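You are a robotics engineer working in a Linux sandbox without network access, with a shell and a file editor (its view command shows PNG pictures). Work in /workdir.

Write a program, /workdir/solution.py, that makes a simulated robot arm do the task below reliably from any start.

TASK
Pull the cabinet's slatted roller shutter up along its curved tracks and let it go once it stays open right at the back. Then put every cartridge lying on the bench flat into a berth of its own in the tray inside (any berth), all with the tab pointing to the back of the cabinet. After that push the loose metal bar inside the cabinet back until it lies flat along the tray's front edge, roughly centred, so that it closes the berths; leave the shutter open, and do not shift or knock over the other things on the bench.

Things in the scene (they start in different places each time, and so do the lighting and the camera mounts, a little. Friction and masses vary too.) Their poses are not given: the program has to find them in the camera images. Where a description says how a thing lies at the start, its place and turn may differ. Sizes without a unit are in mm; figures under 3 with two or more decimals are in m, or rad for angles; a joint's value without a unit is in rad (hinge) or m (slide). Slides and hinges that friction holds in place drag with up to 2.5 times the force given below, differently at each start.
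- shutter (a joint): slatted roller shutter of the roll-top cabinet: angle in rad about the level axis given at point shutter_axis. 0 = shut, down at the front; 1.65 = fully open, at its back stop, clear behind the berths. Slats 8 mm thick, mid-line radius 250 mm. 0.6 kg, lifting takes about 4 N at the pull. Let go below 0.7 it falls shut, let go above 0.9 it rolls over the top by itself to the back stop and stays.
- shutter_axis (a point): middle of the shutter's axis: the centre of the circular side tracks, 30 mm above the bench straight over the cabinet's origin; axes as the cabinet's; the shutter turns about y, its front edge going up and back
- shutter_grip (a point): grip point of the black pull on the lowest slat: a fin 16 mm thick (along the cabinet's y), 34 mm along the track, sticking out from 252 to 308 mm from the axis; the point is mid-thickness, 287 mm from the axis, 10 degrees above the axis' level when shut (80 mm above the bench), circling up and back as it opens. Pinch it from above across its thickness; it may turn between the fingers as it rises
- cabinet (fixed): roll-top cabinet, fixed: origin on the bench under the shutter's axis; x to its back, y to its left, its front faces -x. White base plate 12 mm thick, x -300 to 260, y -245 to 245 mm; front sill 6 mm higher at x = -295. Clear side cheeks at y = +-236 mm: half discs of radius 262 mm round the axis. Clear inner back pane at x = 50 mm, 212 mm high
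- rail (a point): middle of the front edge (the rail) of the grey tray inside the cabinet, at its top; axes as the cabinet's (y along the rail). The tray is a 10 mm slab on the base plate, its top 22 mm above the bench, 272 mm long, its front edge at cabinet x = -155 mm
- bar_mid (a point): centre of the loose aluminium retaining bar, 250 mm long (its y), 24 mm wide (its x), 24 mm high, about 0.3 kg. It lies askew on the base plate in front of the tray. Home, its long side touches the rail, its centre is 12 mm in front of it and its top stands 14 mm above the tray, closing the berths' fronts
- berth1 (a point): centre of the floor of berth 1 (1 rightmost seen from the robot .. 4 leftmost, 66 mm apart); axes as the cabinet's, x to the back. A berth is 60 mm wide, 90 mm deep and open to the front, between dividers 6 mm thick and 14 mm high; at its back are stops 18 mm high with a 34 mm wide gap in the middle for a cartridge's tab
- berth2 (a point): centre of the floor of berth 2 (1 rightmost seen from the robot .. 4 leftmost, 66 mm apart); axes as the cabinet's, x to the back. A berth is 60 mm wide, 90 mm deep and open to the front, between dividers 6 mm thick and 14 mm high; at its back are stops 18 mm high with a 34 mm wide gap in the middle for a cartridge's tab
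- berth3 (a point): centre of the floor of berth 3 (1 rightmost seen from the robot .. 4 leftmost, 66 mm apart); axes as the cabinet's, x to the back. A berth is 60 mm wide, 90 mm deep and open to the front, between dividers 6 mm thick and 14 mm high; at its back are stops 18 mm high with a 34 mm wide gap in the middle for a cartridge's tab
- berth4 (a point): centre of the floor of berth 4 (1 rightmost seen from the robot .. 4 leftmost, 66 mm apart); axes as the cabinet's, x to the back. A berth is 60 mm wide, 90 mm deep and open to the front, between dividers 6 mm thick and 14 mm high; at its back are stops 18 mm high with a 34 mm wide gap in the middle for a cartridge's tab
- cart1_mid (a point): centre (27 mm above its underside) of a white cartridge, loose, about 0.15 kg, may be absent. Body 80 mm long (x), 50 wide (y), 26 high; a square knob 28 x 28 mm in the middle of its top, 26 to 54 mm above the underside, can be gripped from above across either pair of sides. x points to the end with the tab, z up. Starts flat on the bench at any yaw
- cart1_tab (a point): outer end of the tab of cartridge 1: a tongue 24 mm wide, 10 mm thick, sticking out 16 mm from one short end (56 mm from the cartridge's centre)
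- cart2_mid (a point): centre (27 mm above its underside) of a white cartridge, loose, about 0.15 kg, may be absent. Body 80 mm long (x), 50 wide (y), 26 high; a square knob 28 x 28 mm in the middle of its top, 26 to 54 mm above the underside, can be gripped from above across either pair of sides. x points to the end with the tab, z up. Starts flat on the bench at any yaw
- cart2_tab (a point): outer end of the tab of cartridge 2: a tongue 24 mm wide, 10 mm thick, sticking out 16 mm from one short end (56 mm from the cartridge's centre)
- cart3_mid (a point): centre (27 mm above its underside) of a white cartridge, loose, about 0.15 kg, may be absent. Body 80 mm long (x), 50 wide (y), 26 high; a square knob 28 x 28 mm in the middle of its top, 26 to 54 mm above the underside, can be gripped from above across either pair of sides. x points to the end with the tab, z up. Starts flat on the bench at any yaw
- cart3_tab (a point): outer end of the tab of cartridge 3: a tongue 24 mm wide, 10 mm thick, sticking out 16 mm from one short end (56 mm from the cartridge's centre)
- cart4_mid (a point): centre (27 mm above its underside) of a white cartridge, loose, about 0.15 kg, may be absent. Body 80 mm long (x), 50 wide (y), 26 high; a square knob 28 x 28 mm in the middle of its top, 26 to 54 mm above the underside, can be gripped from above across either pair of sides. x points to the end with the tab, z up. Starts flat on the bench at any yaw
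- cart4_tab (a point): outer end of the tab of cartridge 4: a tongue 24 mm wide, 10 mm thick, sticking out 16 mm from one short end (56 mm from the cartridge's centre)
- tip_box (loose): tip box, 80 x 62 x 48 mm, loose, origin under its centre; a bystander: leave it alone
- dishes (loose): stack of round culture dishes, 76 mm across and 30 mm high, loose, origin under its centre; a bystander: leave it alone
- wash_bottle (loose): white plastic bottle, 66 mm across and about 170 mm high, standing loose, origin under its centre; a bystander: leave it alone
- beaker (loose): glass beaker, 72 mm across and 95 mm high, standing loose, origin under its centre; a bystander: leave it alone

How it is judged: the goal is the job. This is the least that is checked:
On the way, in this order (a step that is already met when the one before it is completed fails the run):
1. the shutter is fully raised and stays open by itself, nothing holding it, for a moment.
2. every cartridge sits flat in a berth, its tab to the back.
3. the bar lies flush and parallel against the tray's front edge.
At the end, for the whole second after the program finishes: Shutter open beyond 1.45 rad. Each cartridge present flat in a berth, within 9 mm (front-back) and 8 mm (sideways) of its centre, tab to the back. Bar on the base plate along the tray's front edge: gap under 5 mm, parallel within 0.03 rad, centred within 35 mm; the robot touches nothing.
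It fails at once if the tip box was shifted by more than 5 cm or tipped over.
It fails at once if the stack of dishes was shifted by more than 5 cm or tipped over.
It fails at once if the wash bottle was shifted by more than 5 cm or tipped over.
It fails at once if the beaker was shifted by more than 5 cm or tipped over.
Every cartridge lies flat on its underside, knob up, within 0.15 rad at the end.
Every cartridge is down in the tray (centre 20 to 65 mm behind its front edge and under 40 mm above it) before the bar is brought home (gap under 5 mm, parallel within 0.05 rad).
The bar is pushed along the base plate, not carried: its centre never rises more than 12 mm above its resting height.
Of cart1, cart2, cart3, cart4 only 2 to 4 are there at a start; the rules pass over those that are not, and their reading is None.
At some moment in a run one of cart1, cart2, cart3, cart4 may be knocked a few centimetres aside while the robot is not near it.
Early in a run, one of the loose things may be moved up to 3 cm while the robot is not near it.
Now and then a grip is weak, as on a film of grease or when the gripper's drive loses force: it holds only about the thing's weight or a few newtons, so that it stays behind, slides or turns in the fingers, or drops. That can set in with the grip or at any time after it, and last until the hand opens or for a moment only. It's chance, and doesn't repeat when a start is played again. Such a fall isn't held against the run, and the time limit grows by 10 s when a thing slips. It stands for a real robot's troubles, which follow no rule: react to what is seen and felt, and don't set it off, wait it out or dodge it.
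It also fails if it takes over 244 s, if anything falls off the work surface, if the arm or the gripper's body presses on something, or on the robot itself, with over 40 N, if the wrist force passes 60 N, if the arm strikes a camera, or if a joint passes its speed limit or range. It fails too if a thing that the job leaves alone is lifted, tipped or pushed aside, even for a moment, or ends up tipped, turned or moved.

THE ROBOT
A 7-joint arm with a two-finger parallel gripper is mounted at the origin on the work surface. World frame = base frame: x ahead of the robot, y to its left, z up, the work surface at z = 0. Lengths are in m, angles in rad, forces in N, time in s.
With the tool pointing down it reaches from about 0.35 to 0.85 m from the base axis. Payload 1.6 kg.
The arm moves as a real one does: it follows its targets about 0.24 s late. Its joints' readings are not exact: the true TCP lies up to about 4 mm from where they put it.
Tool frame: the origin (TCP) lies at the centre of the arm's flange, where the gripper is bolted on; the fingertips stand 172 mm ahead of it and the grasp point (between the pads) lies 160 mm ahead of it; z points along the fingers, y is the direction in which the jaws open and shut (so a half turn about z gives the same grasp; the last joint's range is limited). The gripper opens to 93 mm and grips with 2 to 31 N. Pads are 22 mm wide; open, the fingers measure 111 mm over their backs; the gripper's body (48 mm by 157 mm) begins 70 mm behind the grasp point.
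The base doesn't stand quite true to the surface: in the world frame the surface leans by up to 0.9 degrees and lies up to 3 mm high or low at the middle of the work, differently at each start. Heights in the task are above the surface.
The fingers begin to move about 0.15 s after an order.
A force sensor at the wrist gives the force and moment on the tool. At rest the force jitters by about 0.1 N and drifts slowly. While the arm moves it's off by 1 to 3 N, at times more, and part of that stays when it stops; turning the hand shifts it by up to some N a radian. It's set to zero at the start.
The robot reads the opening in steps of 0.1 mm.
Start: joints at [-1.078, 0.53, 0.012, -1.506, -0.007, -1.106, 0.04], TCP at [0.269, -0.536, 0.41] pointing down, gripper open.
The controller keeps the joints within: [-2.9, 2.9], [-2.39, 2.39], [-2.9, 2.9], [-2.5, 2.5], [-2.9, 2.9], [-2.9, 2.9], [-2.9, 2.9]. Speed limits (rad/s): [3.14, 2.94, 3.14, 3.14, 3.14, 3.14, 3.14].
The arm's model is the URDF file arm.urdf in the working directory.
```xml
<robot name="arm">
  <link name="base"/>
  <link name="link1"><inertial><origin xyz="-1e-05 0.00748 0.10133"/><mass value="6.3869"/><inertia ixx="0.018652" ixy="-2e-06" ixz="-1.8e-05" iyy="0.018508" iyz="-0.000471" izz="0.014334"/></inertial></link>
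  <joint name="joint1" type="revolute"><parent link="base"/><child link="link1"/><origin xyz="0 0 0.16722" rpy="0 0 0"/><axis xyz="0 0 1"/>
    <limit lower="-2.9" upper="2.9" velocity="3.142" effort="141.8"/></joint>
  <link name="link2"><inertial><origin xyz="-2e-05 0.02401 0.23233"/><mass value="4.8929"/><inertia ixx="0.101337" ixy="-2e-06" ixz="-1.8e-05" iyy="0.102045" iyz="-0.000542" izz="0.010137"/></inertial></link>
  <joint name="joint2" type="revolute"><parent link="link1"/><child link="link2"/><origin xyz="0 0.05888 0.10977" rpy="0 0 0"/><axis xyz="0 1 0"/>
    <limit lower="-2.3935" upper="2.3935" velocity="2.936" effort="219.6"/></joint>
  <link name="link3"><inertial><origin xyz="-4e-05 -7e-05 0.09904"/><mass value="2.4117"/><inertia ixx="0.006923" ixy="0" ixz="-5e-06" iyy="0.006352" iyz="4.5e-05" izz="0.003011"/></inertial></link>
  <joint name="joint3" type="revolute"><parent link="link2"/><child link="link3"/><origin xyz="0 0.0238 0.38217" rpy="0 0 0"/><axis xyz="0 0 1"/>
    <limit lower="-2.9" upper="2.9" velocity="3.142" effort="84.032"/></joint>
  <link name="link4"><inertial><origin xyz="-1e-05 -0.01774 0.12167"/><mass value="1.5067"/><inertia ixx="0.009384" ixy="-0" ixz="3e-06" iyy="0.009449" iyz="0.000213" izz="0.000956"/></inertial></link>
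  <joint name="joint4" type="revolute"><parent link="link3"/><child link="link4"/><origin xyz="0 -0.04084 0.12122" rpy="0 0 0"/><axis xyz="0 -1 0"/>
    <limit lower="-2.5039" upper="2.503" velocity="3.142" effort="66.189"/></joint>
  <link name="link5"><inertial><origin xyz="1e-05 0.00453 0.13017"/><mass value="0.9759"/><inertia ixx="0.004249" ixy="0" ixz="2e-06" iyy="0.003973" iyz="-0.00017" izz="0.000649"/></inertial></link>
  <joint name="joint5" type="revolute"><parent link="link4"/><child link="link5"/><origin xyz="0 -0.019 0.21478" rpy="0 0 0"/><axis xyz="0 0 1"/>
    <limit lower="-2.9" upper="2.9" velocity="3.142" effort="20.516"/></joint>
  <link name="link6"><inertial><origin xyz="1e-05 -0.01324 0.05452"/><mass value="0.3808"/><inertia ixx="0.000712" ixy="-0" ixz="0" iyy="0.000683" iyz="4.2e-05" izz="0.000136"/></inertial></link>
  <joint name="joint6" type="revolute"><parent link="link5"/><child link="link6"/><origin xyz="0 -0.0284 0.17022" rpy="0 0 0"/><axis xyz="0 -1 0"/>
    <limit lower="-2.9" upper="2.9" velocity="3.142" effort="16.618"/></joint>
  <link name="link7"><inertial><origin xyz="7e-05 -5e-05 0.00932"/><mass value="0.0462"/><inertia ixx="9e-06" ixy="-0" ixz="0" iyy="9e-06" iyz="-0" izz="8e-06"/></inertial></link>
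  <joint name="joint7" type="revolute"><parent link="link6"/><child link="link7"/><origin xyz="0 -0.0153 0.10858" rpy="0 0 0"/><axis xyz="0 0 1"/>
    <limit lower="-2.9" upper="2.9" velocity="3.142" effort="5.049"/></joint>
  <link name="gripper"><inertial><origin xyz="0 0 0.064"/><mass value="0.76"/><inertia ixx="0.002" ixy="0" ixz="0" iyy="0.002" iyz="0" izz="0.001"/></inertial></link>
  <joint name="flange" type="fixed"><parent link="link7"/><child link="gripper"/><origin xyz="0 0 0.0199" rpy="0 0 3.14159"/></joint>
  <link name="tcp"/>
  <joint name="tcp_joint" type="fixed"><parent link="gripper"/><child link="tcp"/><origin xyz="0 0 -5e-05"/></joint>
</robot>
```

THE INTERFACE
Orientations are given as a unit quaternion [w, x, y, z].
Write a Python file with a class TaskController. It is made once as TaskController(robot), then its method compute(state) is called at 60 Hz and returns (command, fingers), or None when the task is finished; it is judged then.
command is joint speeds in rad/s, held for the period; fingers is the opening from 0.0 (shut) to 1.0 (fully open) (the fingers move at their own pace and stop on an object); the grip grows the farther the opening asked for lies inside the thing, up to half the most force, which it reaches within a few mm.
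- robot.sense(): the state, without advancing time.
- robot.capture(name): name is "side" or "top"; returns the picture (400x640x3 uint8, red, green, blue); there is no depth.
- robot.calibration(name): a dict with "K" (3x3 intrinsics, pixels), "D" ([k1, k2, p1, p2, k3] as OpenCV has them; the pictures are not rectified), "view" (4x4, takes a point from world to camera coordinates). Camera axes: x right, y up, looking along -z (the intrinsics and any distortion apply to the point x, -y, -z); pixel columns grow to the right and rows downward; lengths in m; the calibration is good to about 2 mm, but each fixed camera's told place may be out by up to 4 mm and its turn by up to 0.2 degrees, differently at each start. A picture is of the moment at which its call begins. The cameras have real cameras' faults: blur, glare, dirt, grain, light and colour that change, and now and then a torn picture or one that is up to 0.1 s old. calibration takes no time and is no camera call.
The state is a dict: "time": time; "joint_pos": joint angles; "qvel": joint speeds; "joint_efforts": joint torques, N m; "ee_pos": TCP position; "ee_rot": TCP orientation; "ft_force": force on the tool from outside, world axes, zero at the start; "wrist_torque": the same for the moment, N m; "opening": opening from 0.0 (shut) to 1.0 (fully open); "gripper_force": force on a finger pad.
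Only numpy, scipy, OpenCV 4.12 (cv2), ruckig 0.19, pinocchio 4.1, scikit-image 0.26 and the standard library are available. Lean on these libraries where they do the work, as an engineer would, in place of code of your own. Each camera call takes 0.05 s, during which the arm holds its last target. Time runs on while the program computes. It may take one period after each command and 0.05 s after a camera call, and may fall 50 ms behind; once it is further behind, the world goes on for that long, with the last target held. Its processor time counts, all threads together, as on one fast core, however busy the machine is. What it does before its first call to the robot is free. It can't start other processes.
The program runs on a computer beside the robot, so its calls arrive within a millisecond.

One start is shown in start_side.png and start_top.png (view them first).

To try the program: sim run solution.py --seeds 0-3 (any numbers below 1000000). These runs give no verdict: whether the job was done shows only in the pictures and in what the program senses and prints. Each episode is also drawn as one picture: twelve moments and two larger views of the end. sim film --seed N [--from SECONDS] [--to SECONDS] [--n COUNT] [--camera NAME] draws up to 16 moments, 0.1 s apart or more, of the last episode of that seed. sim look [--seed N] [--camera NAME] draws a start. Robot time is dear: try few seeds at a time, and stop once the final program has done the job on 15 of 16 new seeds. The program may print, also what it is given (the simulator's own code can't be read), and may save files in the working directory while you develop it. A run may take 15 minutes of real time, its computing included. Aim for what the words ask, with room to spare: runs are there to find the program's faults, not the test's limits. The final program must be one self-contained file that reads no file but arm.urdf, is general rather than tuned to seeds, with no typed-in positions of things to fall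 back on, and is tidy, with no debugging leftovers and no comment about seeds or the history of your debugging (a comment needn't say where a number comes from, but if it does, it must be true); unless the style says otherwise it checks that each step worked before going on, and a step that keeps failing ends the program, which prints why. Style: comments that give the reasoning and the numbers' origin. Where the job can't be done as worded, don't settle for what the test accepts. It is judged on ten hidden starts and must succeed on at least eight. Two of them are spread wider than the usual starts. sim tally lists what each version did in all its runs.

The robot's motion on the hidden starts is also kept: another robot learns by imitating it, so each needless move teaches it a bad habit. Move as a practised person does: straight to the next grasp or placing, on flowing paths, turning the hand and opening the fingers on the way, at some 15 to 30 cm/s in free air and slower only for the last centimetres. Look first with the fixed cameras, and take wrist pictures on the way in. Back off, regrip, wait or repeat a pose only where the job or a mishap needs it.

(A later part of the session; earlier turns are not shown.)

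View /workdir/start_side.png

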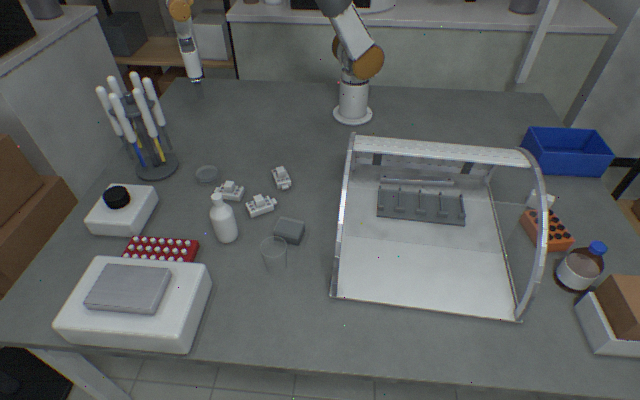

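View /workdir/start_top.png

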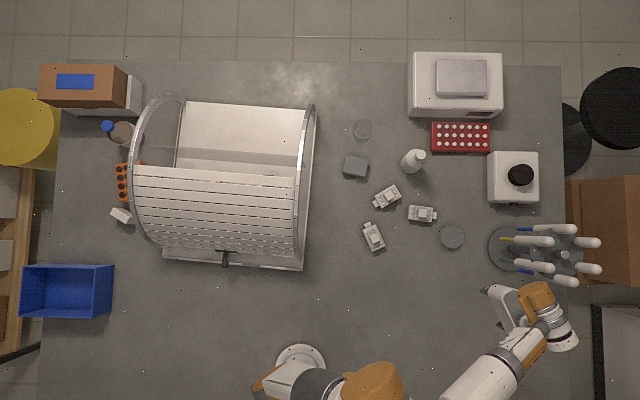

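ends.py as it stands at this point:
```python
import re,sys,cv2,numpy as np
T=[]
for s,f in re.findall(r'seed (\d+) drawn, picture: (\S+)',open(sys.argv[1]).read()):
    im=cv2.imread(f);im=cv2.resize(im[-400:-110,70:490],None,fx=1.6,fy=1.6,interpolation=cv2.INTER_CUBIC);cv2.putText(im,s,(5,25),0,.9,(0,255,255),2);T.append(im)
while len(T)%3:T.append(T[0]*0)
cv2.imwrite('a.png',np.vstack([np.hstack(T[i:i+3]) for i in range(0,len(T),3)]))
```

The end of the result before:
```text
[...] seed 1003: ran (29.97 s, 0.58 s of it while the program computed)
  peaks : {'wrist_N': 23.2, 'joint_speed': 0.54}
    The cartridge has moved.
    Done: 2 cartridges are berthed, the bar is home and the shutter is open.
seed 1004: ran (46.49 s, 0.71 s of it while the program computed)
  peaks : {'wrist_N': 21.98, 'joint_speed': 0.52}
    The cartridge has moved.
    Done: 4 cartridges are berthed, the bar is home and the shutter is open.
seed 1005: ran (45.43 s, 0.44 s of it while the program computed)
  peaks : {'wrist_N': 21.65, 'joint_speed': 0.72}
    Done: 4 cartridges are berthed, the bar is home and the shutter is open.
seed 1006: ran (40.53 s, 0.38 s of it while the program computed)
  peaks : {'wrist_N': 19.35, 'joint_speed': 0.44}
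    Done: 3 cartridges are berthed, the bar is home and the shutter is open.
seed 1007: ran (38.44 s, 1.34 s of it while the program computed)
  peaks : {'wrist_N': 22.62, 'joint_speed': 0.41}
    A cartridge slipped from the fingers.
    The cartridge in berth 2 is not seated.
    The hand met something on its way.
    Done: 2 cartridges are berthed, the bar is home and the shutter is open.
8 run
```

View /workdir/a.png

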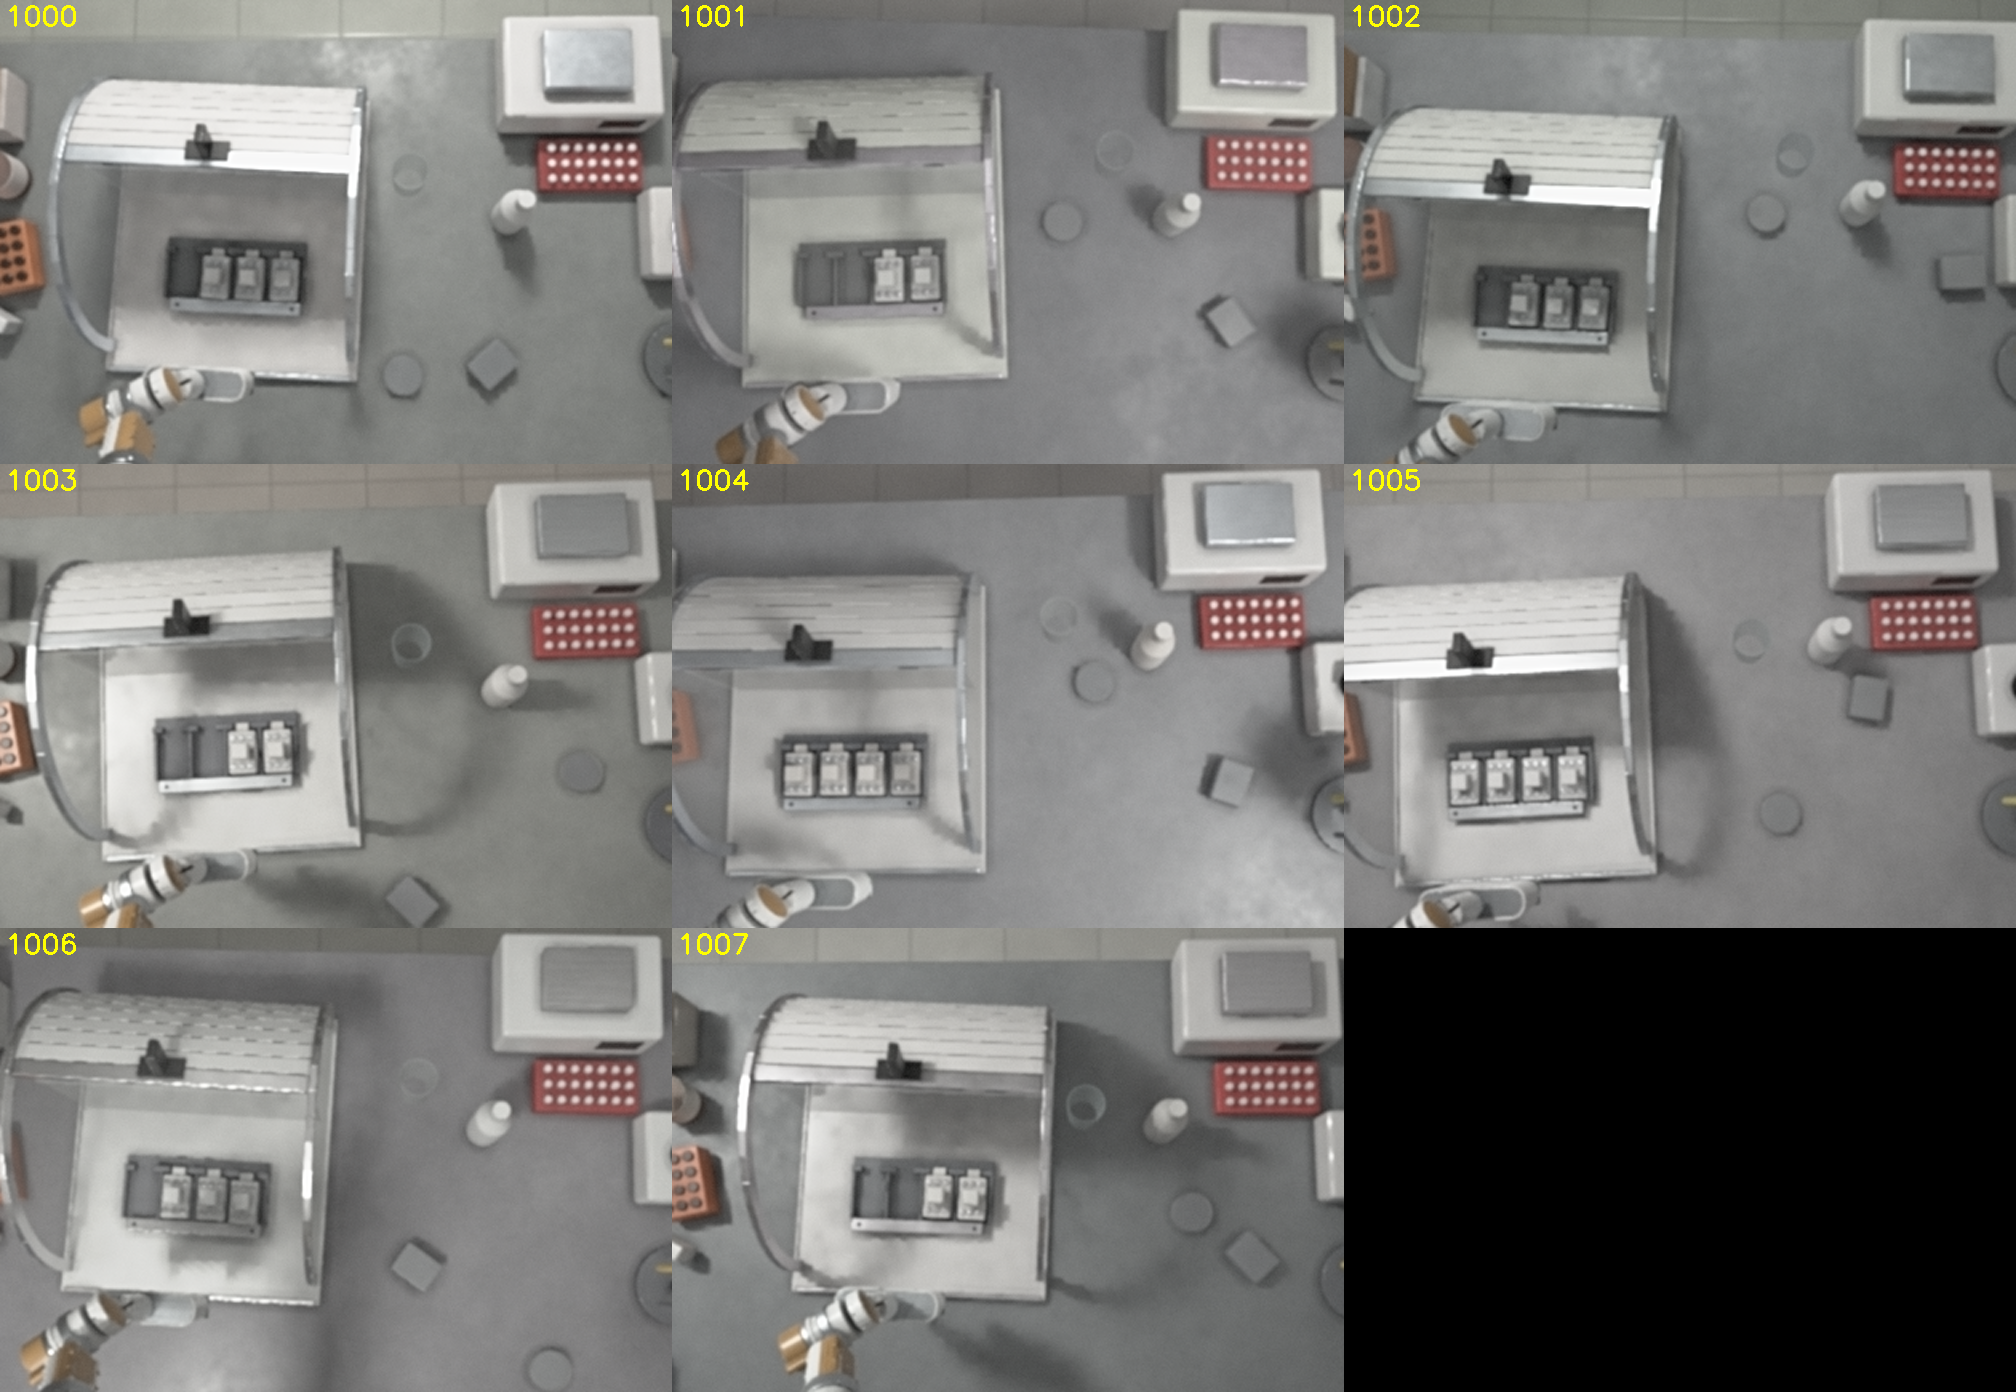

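```bash
cd /workdir && sim run solution.py --seeds 1008-1015 > f2.log; grep -v 'drawn\|printed' f2.log; python3 ends.py f2.log
```

```text
seed 1008: ran (43.32 s, 2.9 s of it while the program computed)
  peaks (forces smoothed over 0.04 s; joint_speed as a share of its limit): {'wrist_N': 20.45, 'joint_speed': 0.45}
    The cartridge in berth 2 is not seated.
    A cartridge slipped from the fingers.
    Done: 2 cartridges are berthed, the bar is home and the shutter is open.
seed 1009: ran (40.84 s, 0.78 s of it while the program computed)
  peaks (forces smoothed over 0.04 s; joint_speed as a share of its limit): {'wrist_N': 24.2, 'joint_speed': 0.48}
    The fingers did not close squarely on the cartridge.
    A cartridge slipped from the fingers.
    A cartridge slipped from the fingers.
    Done: 2 cartridges are berthed, the bar is home and the shutter is open.
seed 1010: ran (45.0 s, 0.95 s of it while the program computed)
  peaks (forces smoothed over 0.04 s; joint_speed as a share of its limit): {'wrist_N': 21.51, 'joint_speed': 0.68}
    The cartridge in berth 2 is not seated.
    Done: 3 cartridges are berthed, the bar is home and the shutter is open.
seed 1011: ran (35.94 s, 0.59 s of it while the program computed)
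  peaks (forces smoothed over 0.04 s; joint_speed as a share of its limit): {'wrist_N': 22.71, 'joint_speed': 0.68}
    The cartridge has moved.
    A cartridge slipped from the fingers.
    Done: 2 cartridges are berthed, the bar is home and the shutter is open.
seed 1012: ran (43.98 s, 1.22 s of it while the program computed)
  peaks (forces smoothed over 0.04 s; joint_speed as a share of its limit): {'wrist_N': 17.24, 'joint_speed': 0.78}
    The cartridge in berth 2 is not seated.
    Done: 3 cartridges are berthed, the bar is home and the shutter is open.
seed 1013: ran (43.98 s, 0.42 s of it while the program computed)
  peaks (forces smoothed over 0.04 s; joint_speed as a share of its limit): {'wrist_N': 22.2, 'joint_speed': 0.71}
    Done: 4 cartridges are berthed, the bar is home and the shutter is open.
seed 1014: ran (45.12 s, 0.43 s of it while the program computed)
  peaks (forces smoothed over 0.04 s; joint_speed as a share of its limit): {'wrist_N': 19.86, 'joint_speed': 0.66}
    Done: 4 cartridges are berthed, the bar is home and the shutter is open.
seed 1015: ran (71.23 s, 3.05 s of it while the program computed)
  peaks (forces smoothed over 0.04 s; joint_speed as a share of its limit): {'wrist_N': 25.68, 'joint_speed': 0.68}
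    The cartridge in berth 2 is not seated.
    The fingers did not close squarely on the cartridge.
    The fingers did not close squarely on the cartridge.
    The hand met something on its way.
    The fingers did not close squarely on the cartridge.
    Done: 4 cartridges are berthed, the bar is home and the shutter is open.
8 run
```

View /workdir/a.png

```bash
cd /workdir && cat f2.log | head -20; cat src/f_job.py
```

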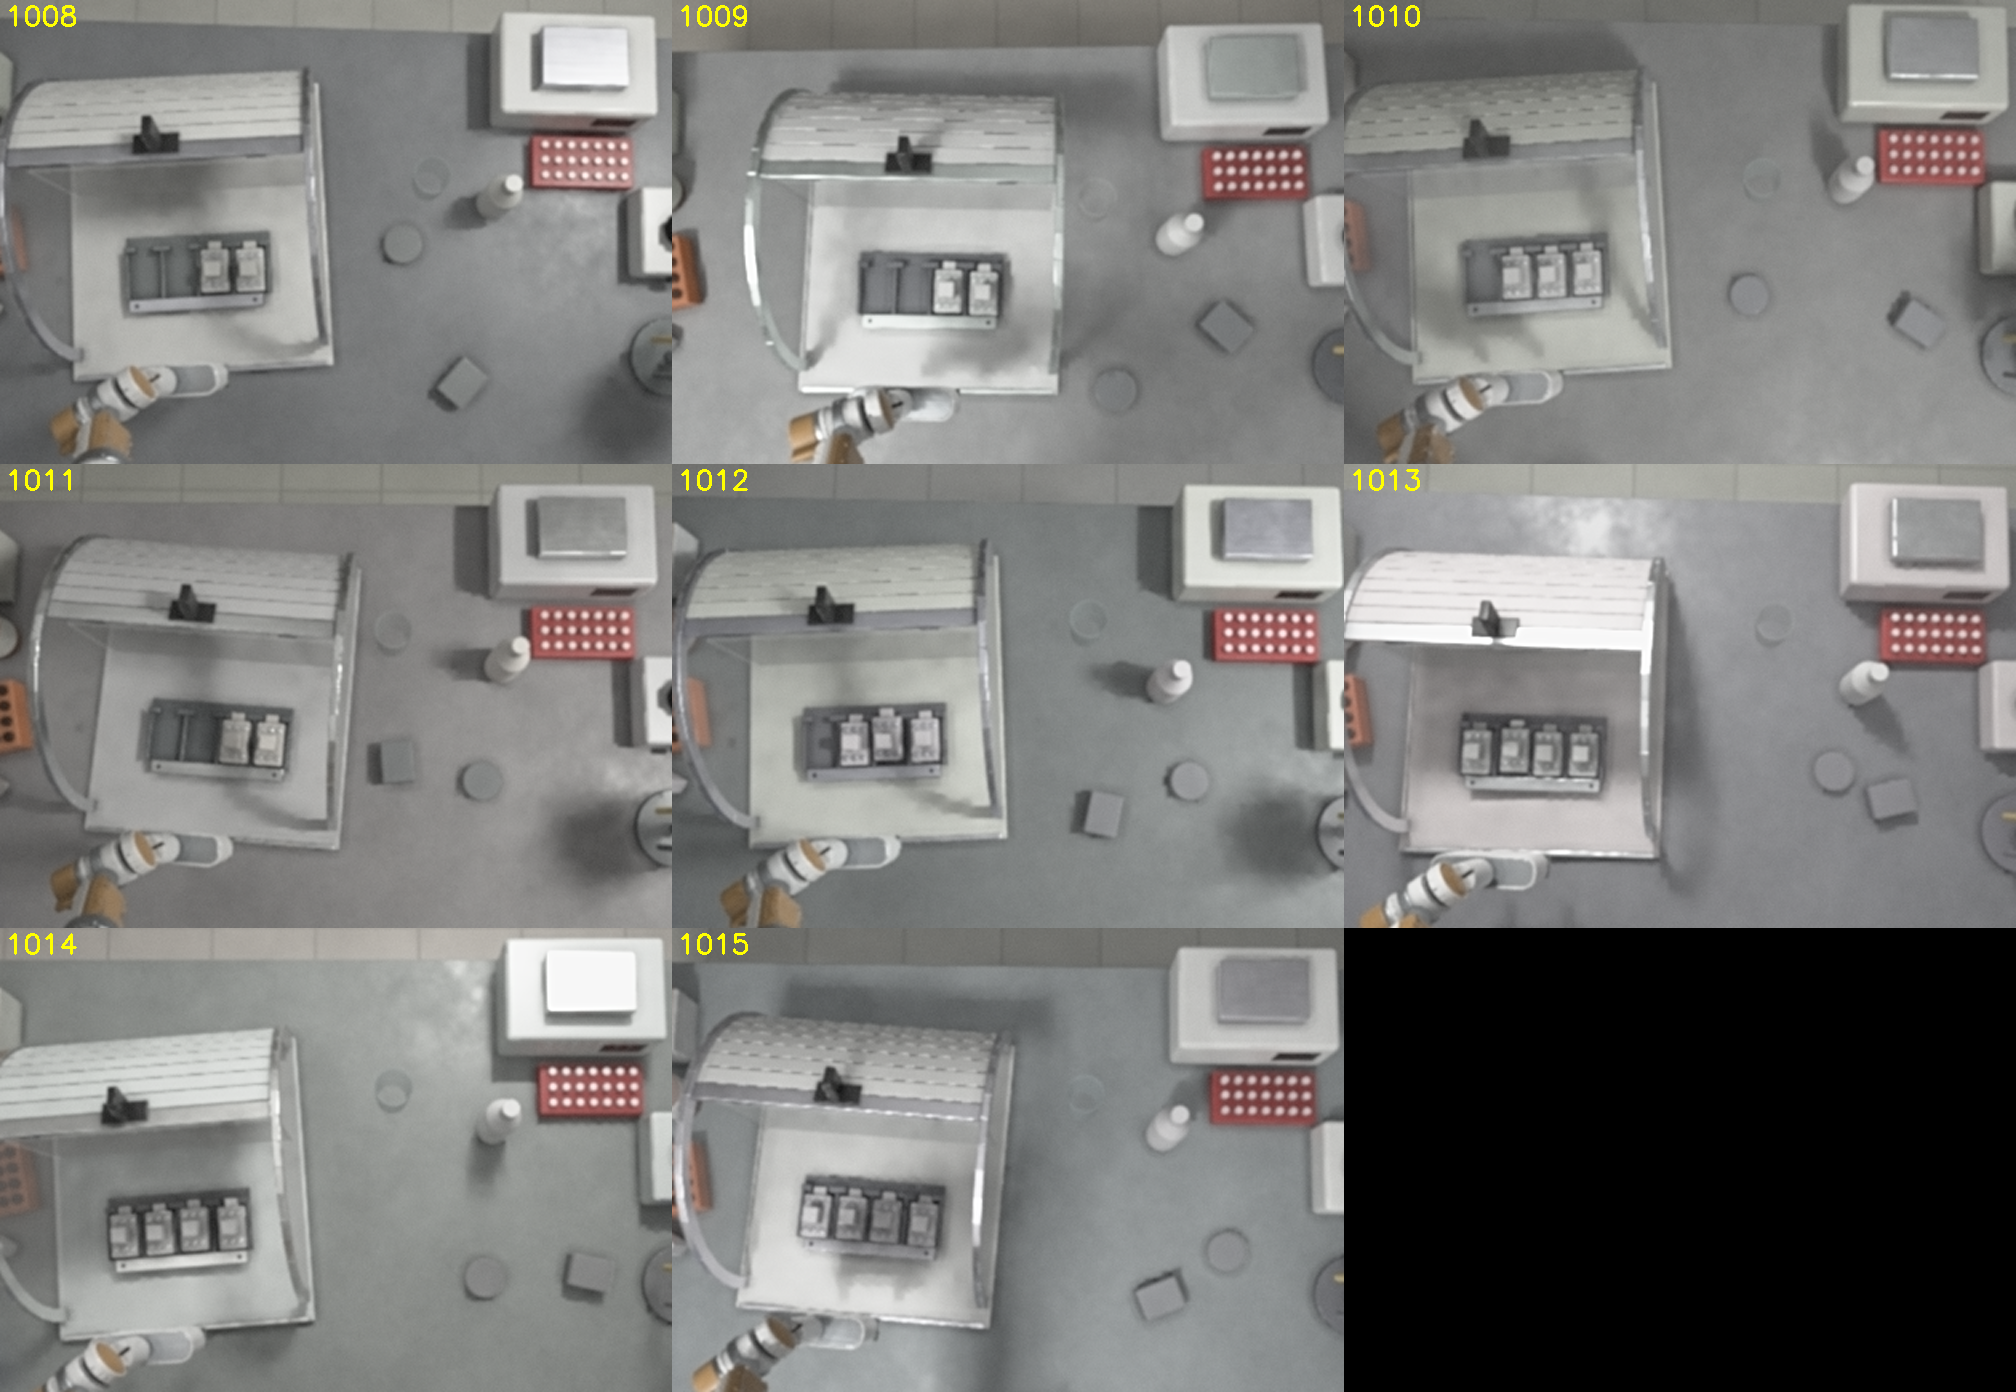

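```text
seed 1008: ran (43.32 s, 2.9 s of it while the program computed)
  peaks (forces smoothed over 0.04 s; joint_speed as a share of its limit): {'wrist_N': 20.45, 'joint_speed': 0.45}
  printed:
    The cartridge in berth 2 is not seated.
    A cartridge slipped from the fingers.
    Done: 2 cartridges are berthed, the bar is home and the shutter is open.
seed 1009: ran (40.84 s, 0.78 s of it while the program computed)
  peaks (forces smoothed over 0.04 s; joint_speed as a share of its limit): {'wrist_N': 24.2, 'joint_speed': 0.48}
  printed:
    The fingers did not close squarely on the cartridge.
    A cartridge slipped from the fingers.
    A cartridge slipped from the fingers.
    Done: 2 cartridges are berthed, the bar is home and the shutter is open.
seed 1010: ran (45.0 s, 0.95 s of it while the program computed)
  peaks (forces smoothed over 0.04 s; joint_speed as a share of its limit): {'wrist_N': 21.51, 'joint_speed': 0.68}
  printed:
    The cartridge in berth 2 is not seated.
    Done: 3 cartridges are berthed, the bar is home and the shutter is open.
seed 1011: ran (35.94 s, 0.59 s of it while the program computed)
  peaks (forces smoothed over 0.04 s; joint_speed as a share of its limit): {'wrist_N': 22.71, 'joint_speed': 0.68}

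# ---------------------------------------------------------------------------------------------
# The job
# ---------------------------------------------------------------------------------------------

@dataclass
class Transfer:
    """How one cartridge is to be moved."""
    take: np.ndarray
    put: np.ndarray
    width: float
    berth: int | None       # None if it is only set upright on the bench
    approach: np.ndarray = None
    carry: np.ndarray = None


def windings(point, jaw_axis, lean):
    """The hand poses with the jaws along an axis that lie within, or nearly within, the last joint's range."""
    yaw, bearing = np.arctan2(jaw_axis[0], -jaw_axis[1]), np.arctan2(point[1], point[0])
    return [pose(point, a, lean) for a in yaw + 2 * np.pi * np.arange(-1, 2) if abs(bearing - a) < 3.3]


def lean_along(direction, jaw_axis):
    """The lean that lines the hand up with a direction."""
    return np.arctan2(-direction @ np.cross(Z, jaw_axis), direction[2])


SLANTS = (0, -0.25, 0.25, -0.45, 0.45)      # leaning a little gets the gripper's body into a tight spot


def berthings(cartridge, seat, berth):
    """Ways to move an upright cartridge to its seat, as (drawback counted in rad of turning, Transfer).
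    The jaws centre a thing along their own axis and a berth is tightest sideways, so a grip across the
    cartridge's width is preferred."""
    for jaw, slant in product((Y, -Y, X, -X), SLANTS):
        axis = cartridge.R @ jaw
        tilt = lean_along(cartridge.R[:, 2], axis)
        point = (GRIP_HEIGHT + 0.003 * (slant != 0)) * Z        # a slanted pad's corner hangs lower
        for take, put in product(windings(cartridge(point), axis, slant + tilt * (abs(tilt) > 0.06)),
                                 windings(seat(point), seat.R @ jaw, slant)):
            yield 4 * abs(jaw[0]) + 15 * abs(axis[2]) + 25 * abs(slant), Transfer(take, put, KNOB_WIDTH, berth)


def rightings(cartridge, place):
    """Ways to take a toppled cartridge from above and set it down with the hand leaning far over, so that
    it tips the rest of the way. One that lies knob down is first stood on its blunt end."""
    if cartridge.R[2, 2] > -0.4:        # it falls flat from up to 55 degrees, going by its centre of volume
        point, up, width, slack, jaws = GRIP_HEIGHT * Z, Z, KNOB_WIDTH, 0.55, (Y, -Y, X, -X)
    else:                               # and onto its end from up to 12 degrees
        point, up, width, slack, jaws = np.array([0.012, 0, 0.011]), X, BODY_WIDTH, 0.05, (Y, -Y)
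    for jaw, lean, heading_off in product(jaws, SLANTS, (0, -0.5, 0.5, -2.5, 2.5)):
        axis = cartridge.R @ jaw
        if abs(axis[2]) > 0.6:
            continue
        needed = lean - lean_along(cartridge.R @ up, axis)
        needed -= np.clip(needed, -slack, slack)
        final = np.clip(needed, -1.1, 1.1)                      # any more and the gripper's body hangs too low
        across = turn((np.arctan2(place[1], place[0]) + heading_off) * Z) @ -Y
        for take, put in product(windings(cartridge(point), axis, lean), windings(place, across, final)):
            lowest = hand_frame(put)(hand_frame(take).local(cartridge(CORNERS)))[:, 2].min()
            drawback = 15 * abs(axis[2]) + 8 * abs(lean) + 100 * abs(needed - final)
            yield drawback, Transfer(take, raised(put, place[2] - lowest), width, None)


class TaskController:
    PULL_END = 1.62         # 9 mm short of the back stop, so that the arm never presses on it
    OVERRUN = 0.012         # a move that ends by touch is planned this far past the expected contact
    NEARBY = 0.11           # how far a knock or a short fall may take a cartridge
    OFF_CENTRE = 0.025      # the most that the bar is left to one side

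    def __init__(self, robot):
        cv2.setNumThreads(1)
        self.robot = robot
        self.arm = Kinematics()
        self.forces = deque(maxlen=3)
        self.jaws = STROKE
        self.leave = FREE                   # the way out of the present pose (see Planner.route)
        self.arm_offset = np.zeros(3)       # where the arm feels the cabinet to be, less where it is seen
        self.filled = set()                 # berths
        self.failed_grips = []
        self.push_height = PLATE_TOP + BAR_HEIGHT / 2 + TIP_BEYOND      # fingertips half way up the bar
        self.lost_at = None                 # where a cartridge last went astray,
        self.lost_within = self.NEARBY      # and how far from there it may be
        self.empty_tray_image = None
        self.tray_view = None               # the last clear look into the cabinet, while it holds good
        self.job = self.run()

    def compute(self, state):
        self.state = state
        self.hand = self.arm.hand(np.asarray(state["joint_pos"]))
        self.forces.append(state["ft_force"])
        try:
            return next(self.job, None)
        except Failure as failure:
            print(f"Stopped: {failure}.")
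            return None

    def run(self):
        self.joints, self.target = np.array(self.state["joint_pos"]), self.hand     # the arm trails these
        self.survey()
        yield from self.open_shutter()
        for _ in range(4):
            yield from self.load_tray()
            if (yield from self.close_berths()):
                print(f"Done: {len(self.filled)} cartridges are berthed, the bar is home and the shutter is open.")
                return
        raise Failure("the cartridges would not stay seated")

    # ----- Senses -----

    @property
    def force(self):
        return np.mean(self.forces, 0)

    @property
    def opening(self):
        return self.state["opening"] * STROKE

    def released(self):
        return self.opening > self.jaws - 0.012

    def closed_on(self, width):
        return abs(self.opening - width) < 0.002 and self.state["gripper_force"] > 1

    def arrived(self, within):
        return np.linalg.norm(self.hand[:3] - self.target[:3]) < within

    def bumped(self):
        return np.linalg.norm(self.state["ft_force"]) > 12      # well above the sensor's error in motion

    def look(self, name, shots=1):
        return develop([self.robot.capture(name) for _ in range(shots)]), self.cameras[name]

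    def survey(self):
        self.cameras = {n: Camera.from_calibration(self.robot.calibration(n)) for n in ("top", "side")}
        images = {n: self.look(n, 3)[0] for n in self.cameras}
        self.cabinet, self.cameras = survey_cabinet(images, self.cameras)
        views = self.first_top, self.first_side = [(images[n], camera) for n, camera in self.cameras.items()]
        self.yaw = heading(self.cabinet)
        self.bench = self.cabinet.child(*self.cabinet.local([0, 0, 0])[:2], -self.yaw)
        self.planner = Planner(self.cabinet, find_bottle(views, self.bench, *self.bench_grid(0.005)))
        self.first_places = find_cartridges(self.first_top, self.bench, *self.bench_grid(0.003))
        self.count = len(self.first_places)
        self.bench = level_bench(views, self.bench, self.cabinet.p, self.first_places)
        self.note('survey', self.cabinet.p, self.yaw, self.count, np.array([-self.bench.local(f.p)[2] for f in self.first_places]) * 1e3)

    def bench_grid(self, step):
        """The bench within the arm's reach, on the roomier side of the cabinet."""
        ys = np.arange(-0.68, 0.68, step)
        return np.arange(0.18, 0.92, step), ys[(self.cabinet.p[1] - ys) * np.sign(self.cabinet.p[1]) > 0.18]

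    def in_cabinet(self, point, yaw=0.0, lean=0.0):
        return pose(self.cabinet(point + self.arm_offset), self.yaw + yaw, lean)

    # ----- Moves -----

    def command(self, target):
        self.target = target
        speeds = (self.arm.solve(target, self.joints) - self.joints) / DT
        self.limited = np.abs(speeds).max() > JOINT_SPEED
        if self.limited:
            speeds *= JOINT_SPEED / np.abs(speeds).max()
        self.joints = self.joints + speeds * DT
        return speeds, self.jaws / STROKE

    def follow(self, poses, stop=lambda: False):
        """Play timed poses; returns True if `stop` cut them short."""
        for target in poses:
            if stop():
                return True
            for _ in range(10):             # where a joint cannot keep up, the path waits for it
                yield self.command(target)
                if not self.limited:
                    break
        return False

    def hold(self, done, seconds):
        """Keep the target until `done`, at most so long; returns whether it came true."""
        return (yield from self.follow([self.target] * int(seconds / DT), done))

    def reach(self, poses, within=np.inf):
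        """Follow poses through free air and let the arm catch up. If the hand meets something instead,
        take the pressure off and return False."""
        self.leave = None
        if not (yield from self.follow(poses, self.bumped)):
            yield from self.hold(lambda: self.arrived(within) or self.bumped(), 1.0)
        if not self.bumped():
            return True
        print("The hand met something on its way.")
        away = self.state["ft_force"] / np.linalg.norm(self.state["ft_force"])
        self.target = self.hand + pose(0.004 * away, 0)
        yield from self.hold(lambda: False, 0.25)
        return False

    def route_to(self, goal, **options):
        return self.planner.route(self.target, goal, leave=self.leave, **options)

    def set_jaws(self, opening):
        """Order the fingers; they take about 0.3 s, which is when the cameras are read."""
        self.jaws = opening
        yield self.command(self.target)

    def uncover(self, points, margin):
        """If the arm hides these points from the top camera, make the shortest move that shows them."""
        points, eye = np.atleast_2d(points), self.cameras["top"].frame.p
        if self.arm.hides(self.target, eye, points, margin):
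            x, y, z, yaw, _ = self.target
            twist = np.clip(np.arctan2(y, x) - yaw, -2.6, 2.6)
            places = [pose([r * np.cos(b), r * np.sin(b), max(z, Planner.TRAVEL_HEIGHT)], b - twist)
                      for r, b in product(np.arange(0.33, 0.58, 0.04), np.arange(-1.1, 1.3, 0.1))]
            for place in sorted(places, key=lambda p: np.linalg.norm(p[:3] - self.target[:3])):
                if self.planner.clearance(place)[0] > 0.03 and not self.arm.hides(place, eye, points, margin):
                    if (yield from self.reach(timed(self.route_to(place, enter=FREE)))):
                        self.leave = FREE
                    break
        yield from self.hold(lambda: self.arrived(0.01), 1.0)

    # ----- Shutter -----

    def open_shutter(self):
        # Far back the hand leans, just enough to keep the elbow from stretching.
        end = self.cabinet(pull_point(self.PULL_END)) + 0.02 * (X + Z)
        lean = next((a for a in np.arange(0, 0.8, 0.1) if self.arm.reaches(pose(end, self.yaw, a))), 0.8)
        angle = 0.0
        for _ in range(6):
            let_go_at = yield from self.pull_shutter(angle, lean)
            if let_go_at > 1.5:
                break
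            print(f"The pull was lost at {let_go_at:.2f} rad.")
            if angle + 0.02 < let_go_at < 0.55:
                angle = 0.0                 # from so low it falls shut
                continue
            yield from self.uncover(self.cabinet([pull_point(a) for a in np.linspace(0, 1.65, 12)]), 0.03)
            angle = yield from self.shutter_at_rest()
            if angle > 1.5:
                break
        else:
            raise Failure("the shutter would not open")
        self.planner.shutter_open = True

    def shutter_at_rest(self):
        angle = np.inf
        for _ in range(15):
            before, angle = angle, find_shutter(*self.look("top", 3), self.cabinet)
            if abs(angle - before) < 0.01:
                break
            yield from self.hold(lambda: False, 0.15)
        self.note('shutter', angle)
        return angle

    def pull_shutter(self, angle, lean):
        """Take the pull at `angle` and lead it to the back. Returns the angle up to which it was held."""
        arc = np.array([self.in_cabinet(pull_point(a), lean=lean * (a / self.PULL_END) ** 2)
                        for a in np.linspace(angle, self.PULL_END, 200)])
        track = [(angle, 0.0)]

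        def lost():
            if self.opening < PULL_THICK / 2 or np.linalg.norm(self.force) > 40:
                return True
            # The arm is soft (about 2 N/mm measured), so the pull draws it into the cabinet's mid-plane;
            # what the fingers are held apart by adds to that.
            x, y, z = self.cabinet.local(self.hand[:3])
            pried = max(self.opening - PULL_THICK, 0) / 2 * np.sign(self.force @ self.cabinet.R[:, 1])
            track.append((np.arctan2(z - AXIS_HEIGHT, -x) - PULL_SHUT, y + pried))
            return False

        self.jaws = KNOB_OPENING
        if (yield from self.reach(timed(self.route_to(arc[0]), slow=[(0, 0.04)]), 0.007)):
            self.jaws = 0.0
            yield from self.hold(lambda: self.opening < PULL_THICK + 0.004, 0.7)
            if not (yield from self.follow(timed(arc, 0.2), lost)):
                yield from self.hold(lambda: lost() or self.arrived(0.012), 0.5)
        low = [y for a, y in track if 0.05 < a < 0.6]       # the part of the arc nearest the tray's height
        if len(low) > 10:
            self.arm_offset = np.median(low) * Y
        yield from self.set_jaws(KNOB_OPENING)
        held_to = track[-1][0]
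        # At the back the fingers slide off forwards, which is their way on; elsewhere straight outwards.
        outwards = pull_point(held_to, 1) - pull_point(held_to, 0)
        self.leave = self.cabinet.R @ (0.6 * Z - X if held_to > 1.5 else outwards + 0.3 * Z)
< truncated lines 301-395 >
...0):
                found = fit_cartridge([self.top], centred(found.R @ turn(np.pi * X), found(MIDDLE)), SLIDE_AND_TIP, 10)
        return self.settle(found)

    def settle(self, frame):
        """Work out a stray cartridge's height and tilt, which the top camera shows poorly, from what it lies on."""
        eye = self.cameras["top"].frame.p
        inside = abs(self.cabinet.local(frame.p)[1]) < PLATE_HALF
        bar = self.locate_bar(self.top) if inside else (BAR_HOME, 0, 0)
        bench = self.cabinet.local(frame.p)[2] - self.bench.local(frame.p)[2]

        def ground(points):
            points = self.cabinet.local(points)
            return ground_height(points, bench, bar, list(self.filled)) - points[:, 2]

        seen = rest(frame, ground, eye, tip=False)
        # 3 mm either way decides whether it is up on an edge, so each case is tried against the picture.
        resting = [rest(Frame(seen.R, seen.p + shift), ground, eye) for shift in (FREE, *0.003 * CIRCLE[1::2])]
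        frame = max((fit_cartridge([self.top], f) for f in resting), key=lambda f: likeness(self.top, f))
        self.note('settle', seen.p*1e3, seen.R[2], likeness(self.top, seen), [(f.R[2], round(likeness(self.top, fit_cartridge([self.top], f)).item(),2)) for f in resting])
        if likeness(self.top, seen) > likeness(self.top, frame) + 0.15:
            frame = seen                    # it leans on something else
        if inside:
            return frame
        # On the bench it may lie on top of a bystander, which the side camera can tell.
        sight = (eye - frame.p) / (eye - frame.p)[2]
        higher = max((Frame(frame.R, frame.p + rise * sight) for rise in np.arange(0.008, 0.06, 0.003)),
                     key=lambda f: likeness(self.side, f))
        clearly = likeness(self.side, higher) > max(likeness(self.side, frame) + 0.2, 0.35)
        return higher if clearly and self.failures_at(frame) % 2 == 0 else frame

    def failures_at(self, frame):
        return sum(np.linalg.norm((grip[:3] - frame(MIDDLE))[:2]) < 0.03 for grip in self.failed_grips)

    def plan_transfer(self, seen, missing, loose):
        """The grip and the set-down that need the least turning and keep clear of cheek and bottle."""
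        cartridge = Frame(seen.R, seen.p + self.arm_offset)
        if cartridge.R[2, 2] > 0.7:
            free = [b for b in range(4) if b not in self.filled]
            berth = free[:missing][-1]
            if abs(self.cabinet.local(cartridge.p)[1]) < TRAY_HALF:
                berth = min(free, key=lambda b: np.linalg.norm(self.berth_frame(b).p - cartridge.p))
            # 1 mm forward of the berth's middle, since the front is open and the back has stops.
            options = berthings(cartridge, self.berth_frame(berth).child(-0.001, self.arm_offset[1], 0), berth)
        else:       # where a cartridge lay at first there is room to right one
            places = [f.p for f in self.first_places if all(np.linalg.norm(f.p - g.p) > 0.065 for g in loose)]
            options = rightings(cartridge, min(places, key=np.linalg.norm, default=cartridge.p * [1, 1, 0]))

        def cost(option):
            drawback, transfer = option
            take, put = transfer.take, transfer.put
            gap = self.planner.clearance([take, put]).min()
            turning = abs(take[3] - self.target[3]) + abs(put[3] - take[3]) + 0.3 * abs(put[3] - self.yaw)
            failed = sum(np.linalg.norm(take[:3] - old[:3]) < 0.01 and abs(np.sin(take[3] - old[3])) < 0.3
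                         for old in self.failed_grips)
            return drawback + turning + 1500 * max(0.015 - gap, 0) + 15 * failed if gap > 0.003 else np.inf

        for price, transfer in sorted(((cost(option), option[1]) for option in options), key=lambda pair: pair[0]):
            if price < np.inf and self.arm.reaches(transfer.take) and self.arm.reaches(transfer.put):
                with suppress(Failure):
                    transfer.approach = self.route_to(transfer.take)
                    transfer.carry = self.planner.route(transfer.take, raised(transfer.put, -self.OVERRUN),
                                                        loaded_hand(transfer.take, cartridge), leave=Z, enter=1.2 * Z)
                    if self.arm.can_follow(np.concatenate([transfer.approach, transfer.carry]), self.joints):
                        self.note('plan', transfer.take, transfer.put, transfer.berth, price)
                        return transfer
        raise Failure("a cartridge lies where the hand cannot take it")

    def take(self, cartridge, transfer, astray):
        """Grip a cartridge; returns whether it is held."""
        grip, before = transfer.take, likeness(self.side, cartridge)
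        self.jaws = transfer.width + JAW_SPARE
        # The fingertips pass the knob's top 21 mm before the end; a stray cartridge's height is less sure.
        poses = timed(transfer.approach, slow=[(0.035 if astray else 0.02, WARY_SPEED), (0.015 * astray, 0.04)])
        yield from self.hold(lambda: self.opening > KNOB_WIDTH + 0.006, 0.6)
        self.lost_at = cartridge.p
        glance = np.argmax(np.linalg.norm(poses[:, :3] - grip[:3], axis=1) < 0.07)
        if not (yield from self.reach(poses[:glance])):
            return False
        # A last glance from the side as the descent begins: it may have been knocked aside meanwhile.
        if before > 0.15 and all(likeness(self.look("side"), cartridge) < 0.5 * before for _ in range(2)):
            print("The cartridge has moved.")
            return False
        if not (yield from self.reach(poses[glance:], 0.006)) and not np.allclose(self.hand[:3], grip[:3], atol=0.009):
            self.failed_grips.append(grip)
            return False
        yield from self.set_jaws(0.0)
        self.lost_at = None
        if self.empty_tray_image is None:
            self.empty_tray_image = self.look("top")[0]
            if find_shutter(self.empty_tray_image, self.cameras["top"], self.cabinet) < 1.5:
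                if (yield from self.shutter_at_rest()) < 1.5:
                    raise Failure("the shutter did not stay open")
        if not (astray or self.tray_hidden() or self.check_tray()):
            stray = self.find_stray(self.tray_view, [self.lost_at], [], 0.33)
            if stray is None or abs(self.cabinet.local([stray(MIDDLE), transfer.put[:3]])[:, 1] @ [1, -1]) < 0.058:
                return False                # it may block this one's berth, so it has to come first
        yield from self.hold(lambda: self.closed_on(transfer.width) or self.opening < transfer.width - 0.004, 0.7)
        if abs(self.opening - transfer.width) > 0.004:
            print("The fingers did not close squarely on the cartridge.")
            self.failed_grips.append(grip)
            self.lost_at = cartridge.p if self.lost_at is None else self.lost_at
            return False
        return True

    def tray_hidden(self):
        berths = np.array([self.berth_frame(berth).p for berth in self.filled | {1}])
        return self.arm.hides(self.target, self.cameras["top"].frame.p, berths, 0.02)

    def put(self, transfer):
        """Carry the held cartridge and lower it until it is felt to land; returns whether it got there."""
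        place, weights = transfer.put, deque([self.force[2]], maxlen=15)

        def dropped():
            return self.opening < transfer.width - 0.004

        def landed():
            if np.linalg.norm(self.hand[:3] - place[:3]) > 0.03 or self.target[2] > self.hand[2]:
                weights.append(self.force[2])
                return False
            return self.force[2] > np.median(weights) + 3.5

        # If it drops at the last moment, the fingers meet its knob 21 mm above the place.
        poses = timed(transfer.carry, slow=[(self.OVERRUN + 0.027, WARY_SPEED), (self.OVERRUN + 0.002, TOUCH_SPEED)])
        if not (yield from self.follow(poses[:40], dropped)):
            yield from self.follow(poses[40:], lambda: dropped() or landed())
        self.leave = None
        if dropped():
            print("A cartridge slipped from the fingers.")
            self.note('drop', self.cabinet.local(self.hand[:3])*1e3)
            self.lost_at = (self.hand[:3] + self.target[:3]) / 2 * [1, 1, 0]    # it flies on as it falls
            self.lost_within = 0.05 + 0.5 * self.hand[2]
            self.leave = FREE if self.target[2] > 0.13 else Z
            if self.target[2] < min(self.hand[2], 0.13):
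                # The lagging arm would come down on it: brake by setting the target well above.
                self.jaws, self.target = transfer.width + JAW_SPARE, raised(self.hand, 0.05)
                yield from self.hold(lambda: False, 0.15)
            return False
        self.note('put', (self.hand - place)[:3]*1e3, self.force)
        self.target = raised(place, self.hand[2] - place[2] + 0.002)    # takes the pressure off as the jaws open
        yield from self.set_jaws(transfer.width + JAW_SPARE)
        if transfer.berth is None:
            self.lost_at = place[:3] * [1, 1, 0]
            return False
        self.filled.add(transfer.berth)
        return True

    # ----- Bar -----

    def locate_bar(self, top):
        """The side camera saw the bar only at the start, so it has the lesser say."""
        bar, clarity = find_bar([(1.0, top), (0.5, self.first_side)], self.cabinet)
        self.note('bar', bar * 1e3, clarity)
        if clarity < 0.25:
            raise Failure("the bar cannot be seen")
        return bar

    def bar_is_home(self, bar):
        return bar[0] > BAR_HOME - 0.003 and abs(bar[1]) < self.OFF_CENTRE and abs(bar[2]) < 0.02

    def uncover_tray(self, front, margin):
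        """Show the cabinet's floor from the berths forward to x = `front`."""
        yield from self.uncover(self.cabinet(list(product((front, BERTH_X), (-0.11, 0, 0.11), [PLATE_TOP]))), margin)

    def close_berths(self):
        """Push the bar home and check the whole job. Returns False if a cartridge needs seating again."""
        if self.tray_view is None:
            yield from self.uncover_tray(-0.22, 0.02)
            if not self.check_tray():
                return False
        bar = self.locate_bar(self.tray_view)
        for attempt in range(5):
            if self.bar_is_home(bar):
                return True
            start, end, homewards = self.plan_push(bar)
            felt_home = False
            if (yield from self.go_behind_bar(start, STROKE if homewards else 0.0)):
                # The last cartridge shows only now that the hand is in front of the tray.
                if attempt == 0 and self.unseated(self.look("top", 2)):
                    yield from self.uncover_tray(RAIL_X, 0.05)
                    if not self.check_tray():
                        return False
                    continue
                felt_home = yield from self.push_bar(start, end, homewards, 6 + 2 * attempt)
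            yield from self.uncover_tray(BAR_HOME, 0.0)
            seated = self.check_tray()
            bar, clarity = find_bar([(1.0, self.tray_view)], self.cabinet)
            self.note('bar after', bar * 1e3, clarity, felt_home)
            if not seated:
                return False
            if felt_home and clarity < 0.45:    # in glare the touch has to do
                return True
        if not self.bar_is_home(bar):
            raise Failure("the bar would not go home")
        return True

    def plan_push(self, bar):
        """Hand poses at the start and the end of the next push, and whether it takes the bar home."""
        x, y, yaw = bar
        frame, travel = WORLD.child(x, y, yaw), abs(BAR_HOME - x)
        homewards = abs(y) < self.OFF_CENTRE - 0.003 + 0.2 * travel
        if homewards:       # the spread fingers square it up, and a slant within the friction cone centres it
            lead = BAR_HALF_WIDTH + PAD_HALF
            ends = [pose(frame([-lead - 0.012, 0, 0]), yaw),
                    pose([BAR_HOME - lead, y - np.clip(y, -0.3 * travel, 0.3 * travel), 0], 0)]
        else:               # too far to one side: first push it along by its end
            lead = np.sign(y) * (BAR_HALF_LENGTH + PAD_HALF)
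            ends = [pose(frame([0, lead + d, 0]), yaw + np.pi / 2) for d in (np.sign(y) * 0.01, -y)]
        for flip in sorted((-np.pi, 0, np.pi), key=lambda a: abs(self.yaw + ends[0][3] + a - self.target[3])):
            start, end = (self.in_cabinet(p[:3] + self.push_height * Z, p[3] + flip) for p in ends)
            if self.arm.reaches(start) and self.arm.reaches(end):
                return start, end, homewards
        raise Failure("the bar lies out of reach")

    def go_behind_bar(self, start, jaws):
        poses = timed(self.route_to(start, height=0.135), slow=[(0.016, WARY_SPEED)])
        yield from self.hold(self.released, 0.6)
        clear = poses[:, 2].argmax()        # the fingers change once they are above the knobs
        if not (yield from self.reach(poses[:clear])):
            return False
        self.jaws = jaws
        there = yield from self.reach(poses[clear:])
        self.mind_the_plate(not there)
        return there

    def mind_the_plate(self, stopped_early):
        """Fingers stopped short near pushing height have probably met the plate: push higher next time."""
        height = self.cabinet.local(self.hand[:3])[2]
        if stopped_early and height < self.push_height + 0.008:
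            self.push_height = min(self.push_height + 0.005, PLATE_TOP + BAR_HEIGHT + TIP_BEYOND - 0.004)

    def push_bar(self, start, end, homewards, limit):
        """Push until the force passes `limit` (sliding the bar was measured at about 1 N), then back away.
        Returns whether the bar stopped where the rail is."""
        yield from self.hold(lambda: self.arrived(0.005), 0.5)
        forward, free = (end - start)[:3] / np.linalg.norm((end - start)[:3]), self.force
        back = self.cabinet.R[:, 0]
        beyond = self.OVERRUN * homewards
        path = curve([start, end - pose(beyond / 2 * back, 0), end, end + pose(beyond * back, 0)])
        poses = timed(path, WARY_SPEED, slow=[(beyond + 0.002, TOUCH_SPEED)])
        stopped = yield from self.follow(poses, lambda: (free - self.force) @ forward > limit)
        if not stopped:
            yield from self.hold(lambda: self.arrived(0.002), 0.4)
        short = (end - self.hand)[:3] @ forward
        self.note('push', stopped, short * 1e3, self.force - free)
        self.mind_the_plate(short > 0.006)
        corners = [self.hand - pose(gap * forward, 0) for gap in (0.003, 0.015)]
        if homewards:       # far enough to the front for the top camera to see the bar
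            corners.append(end + pose(0.07 * Z - 0.11 * back, 0))
        yield from self.follow(timed(curve(corners)))
        self.leave = FREE if homewards else None
        return homewards and stopped and abs(short) < 0.004

    def note(self, *a):
        pass
```

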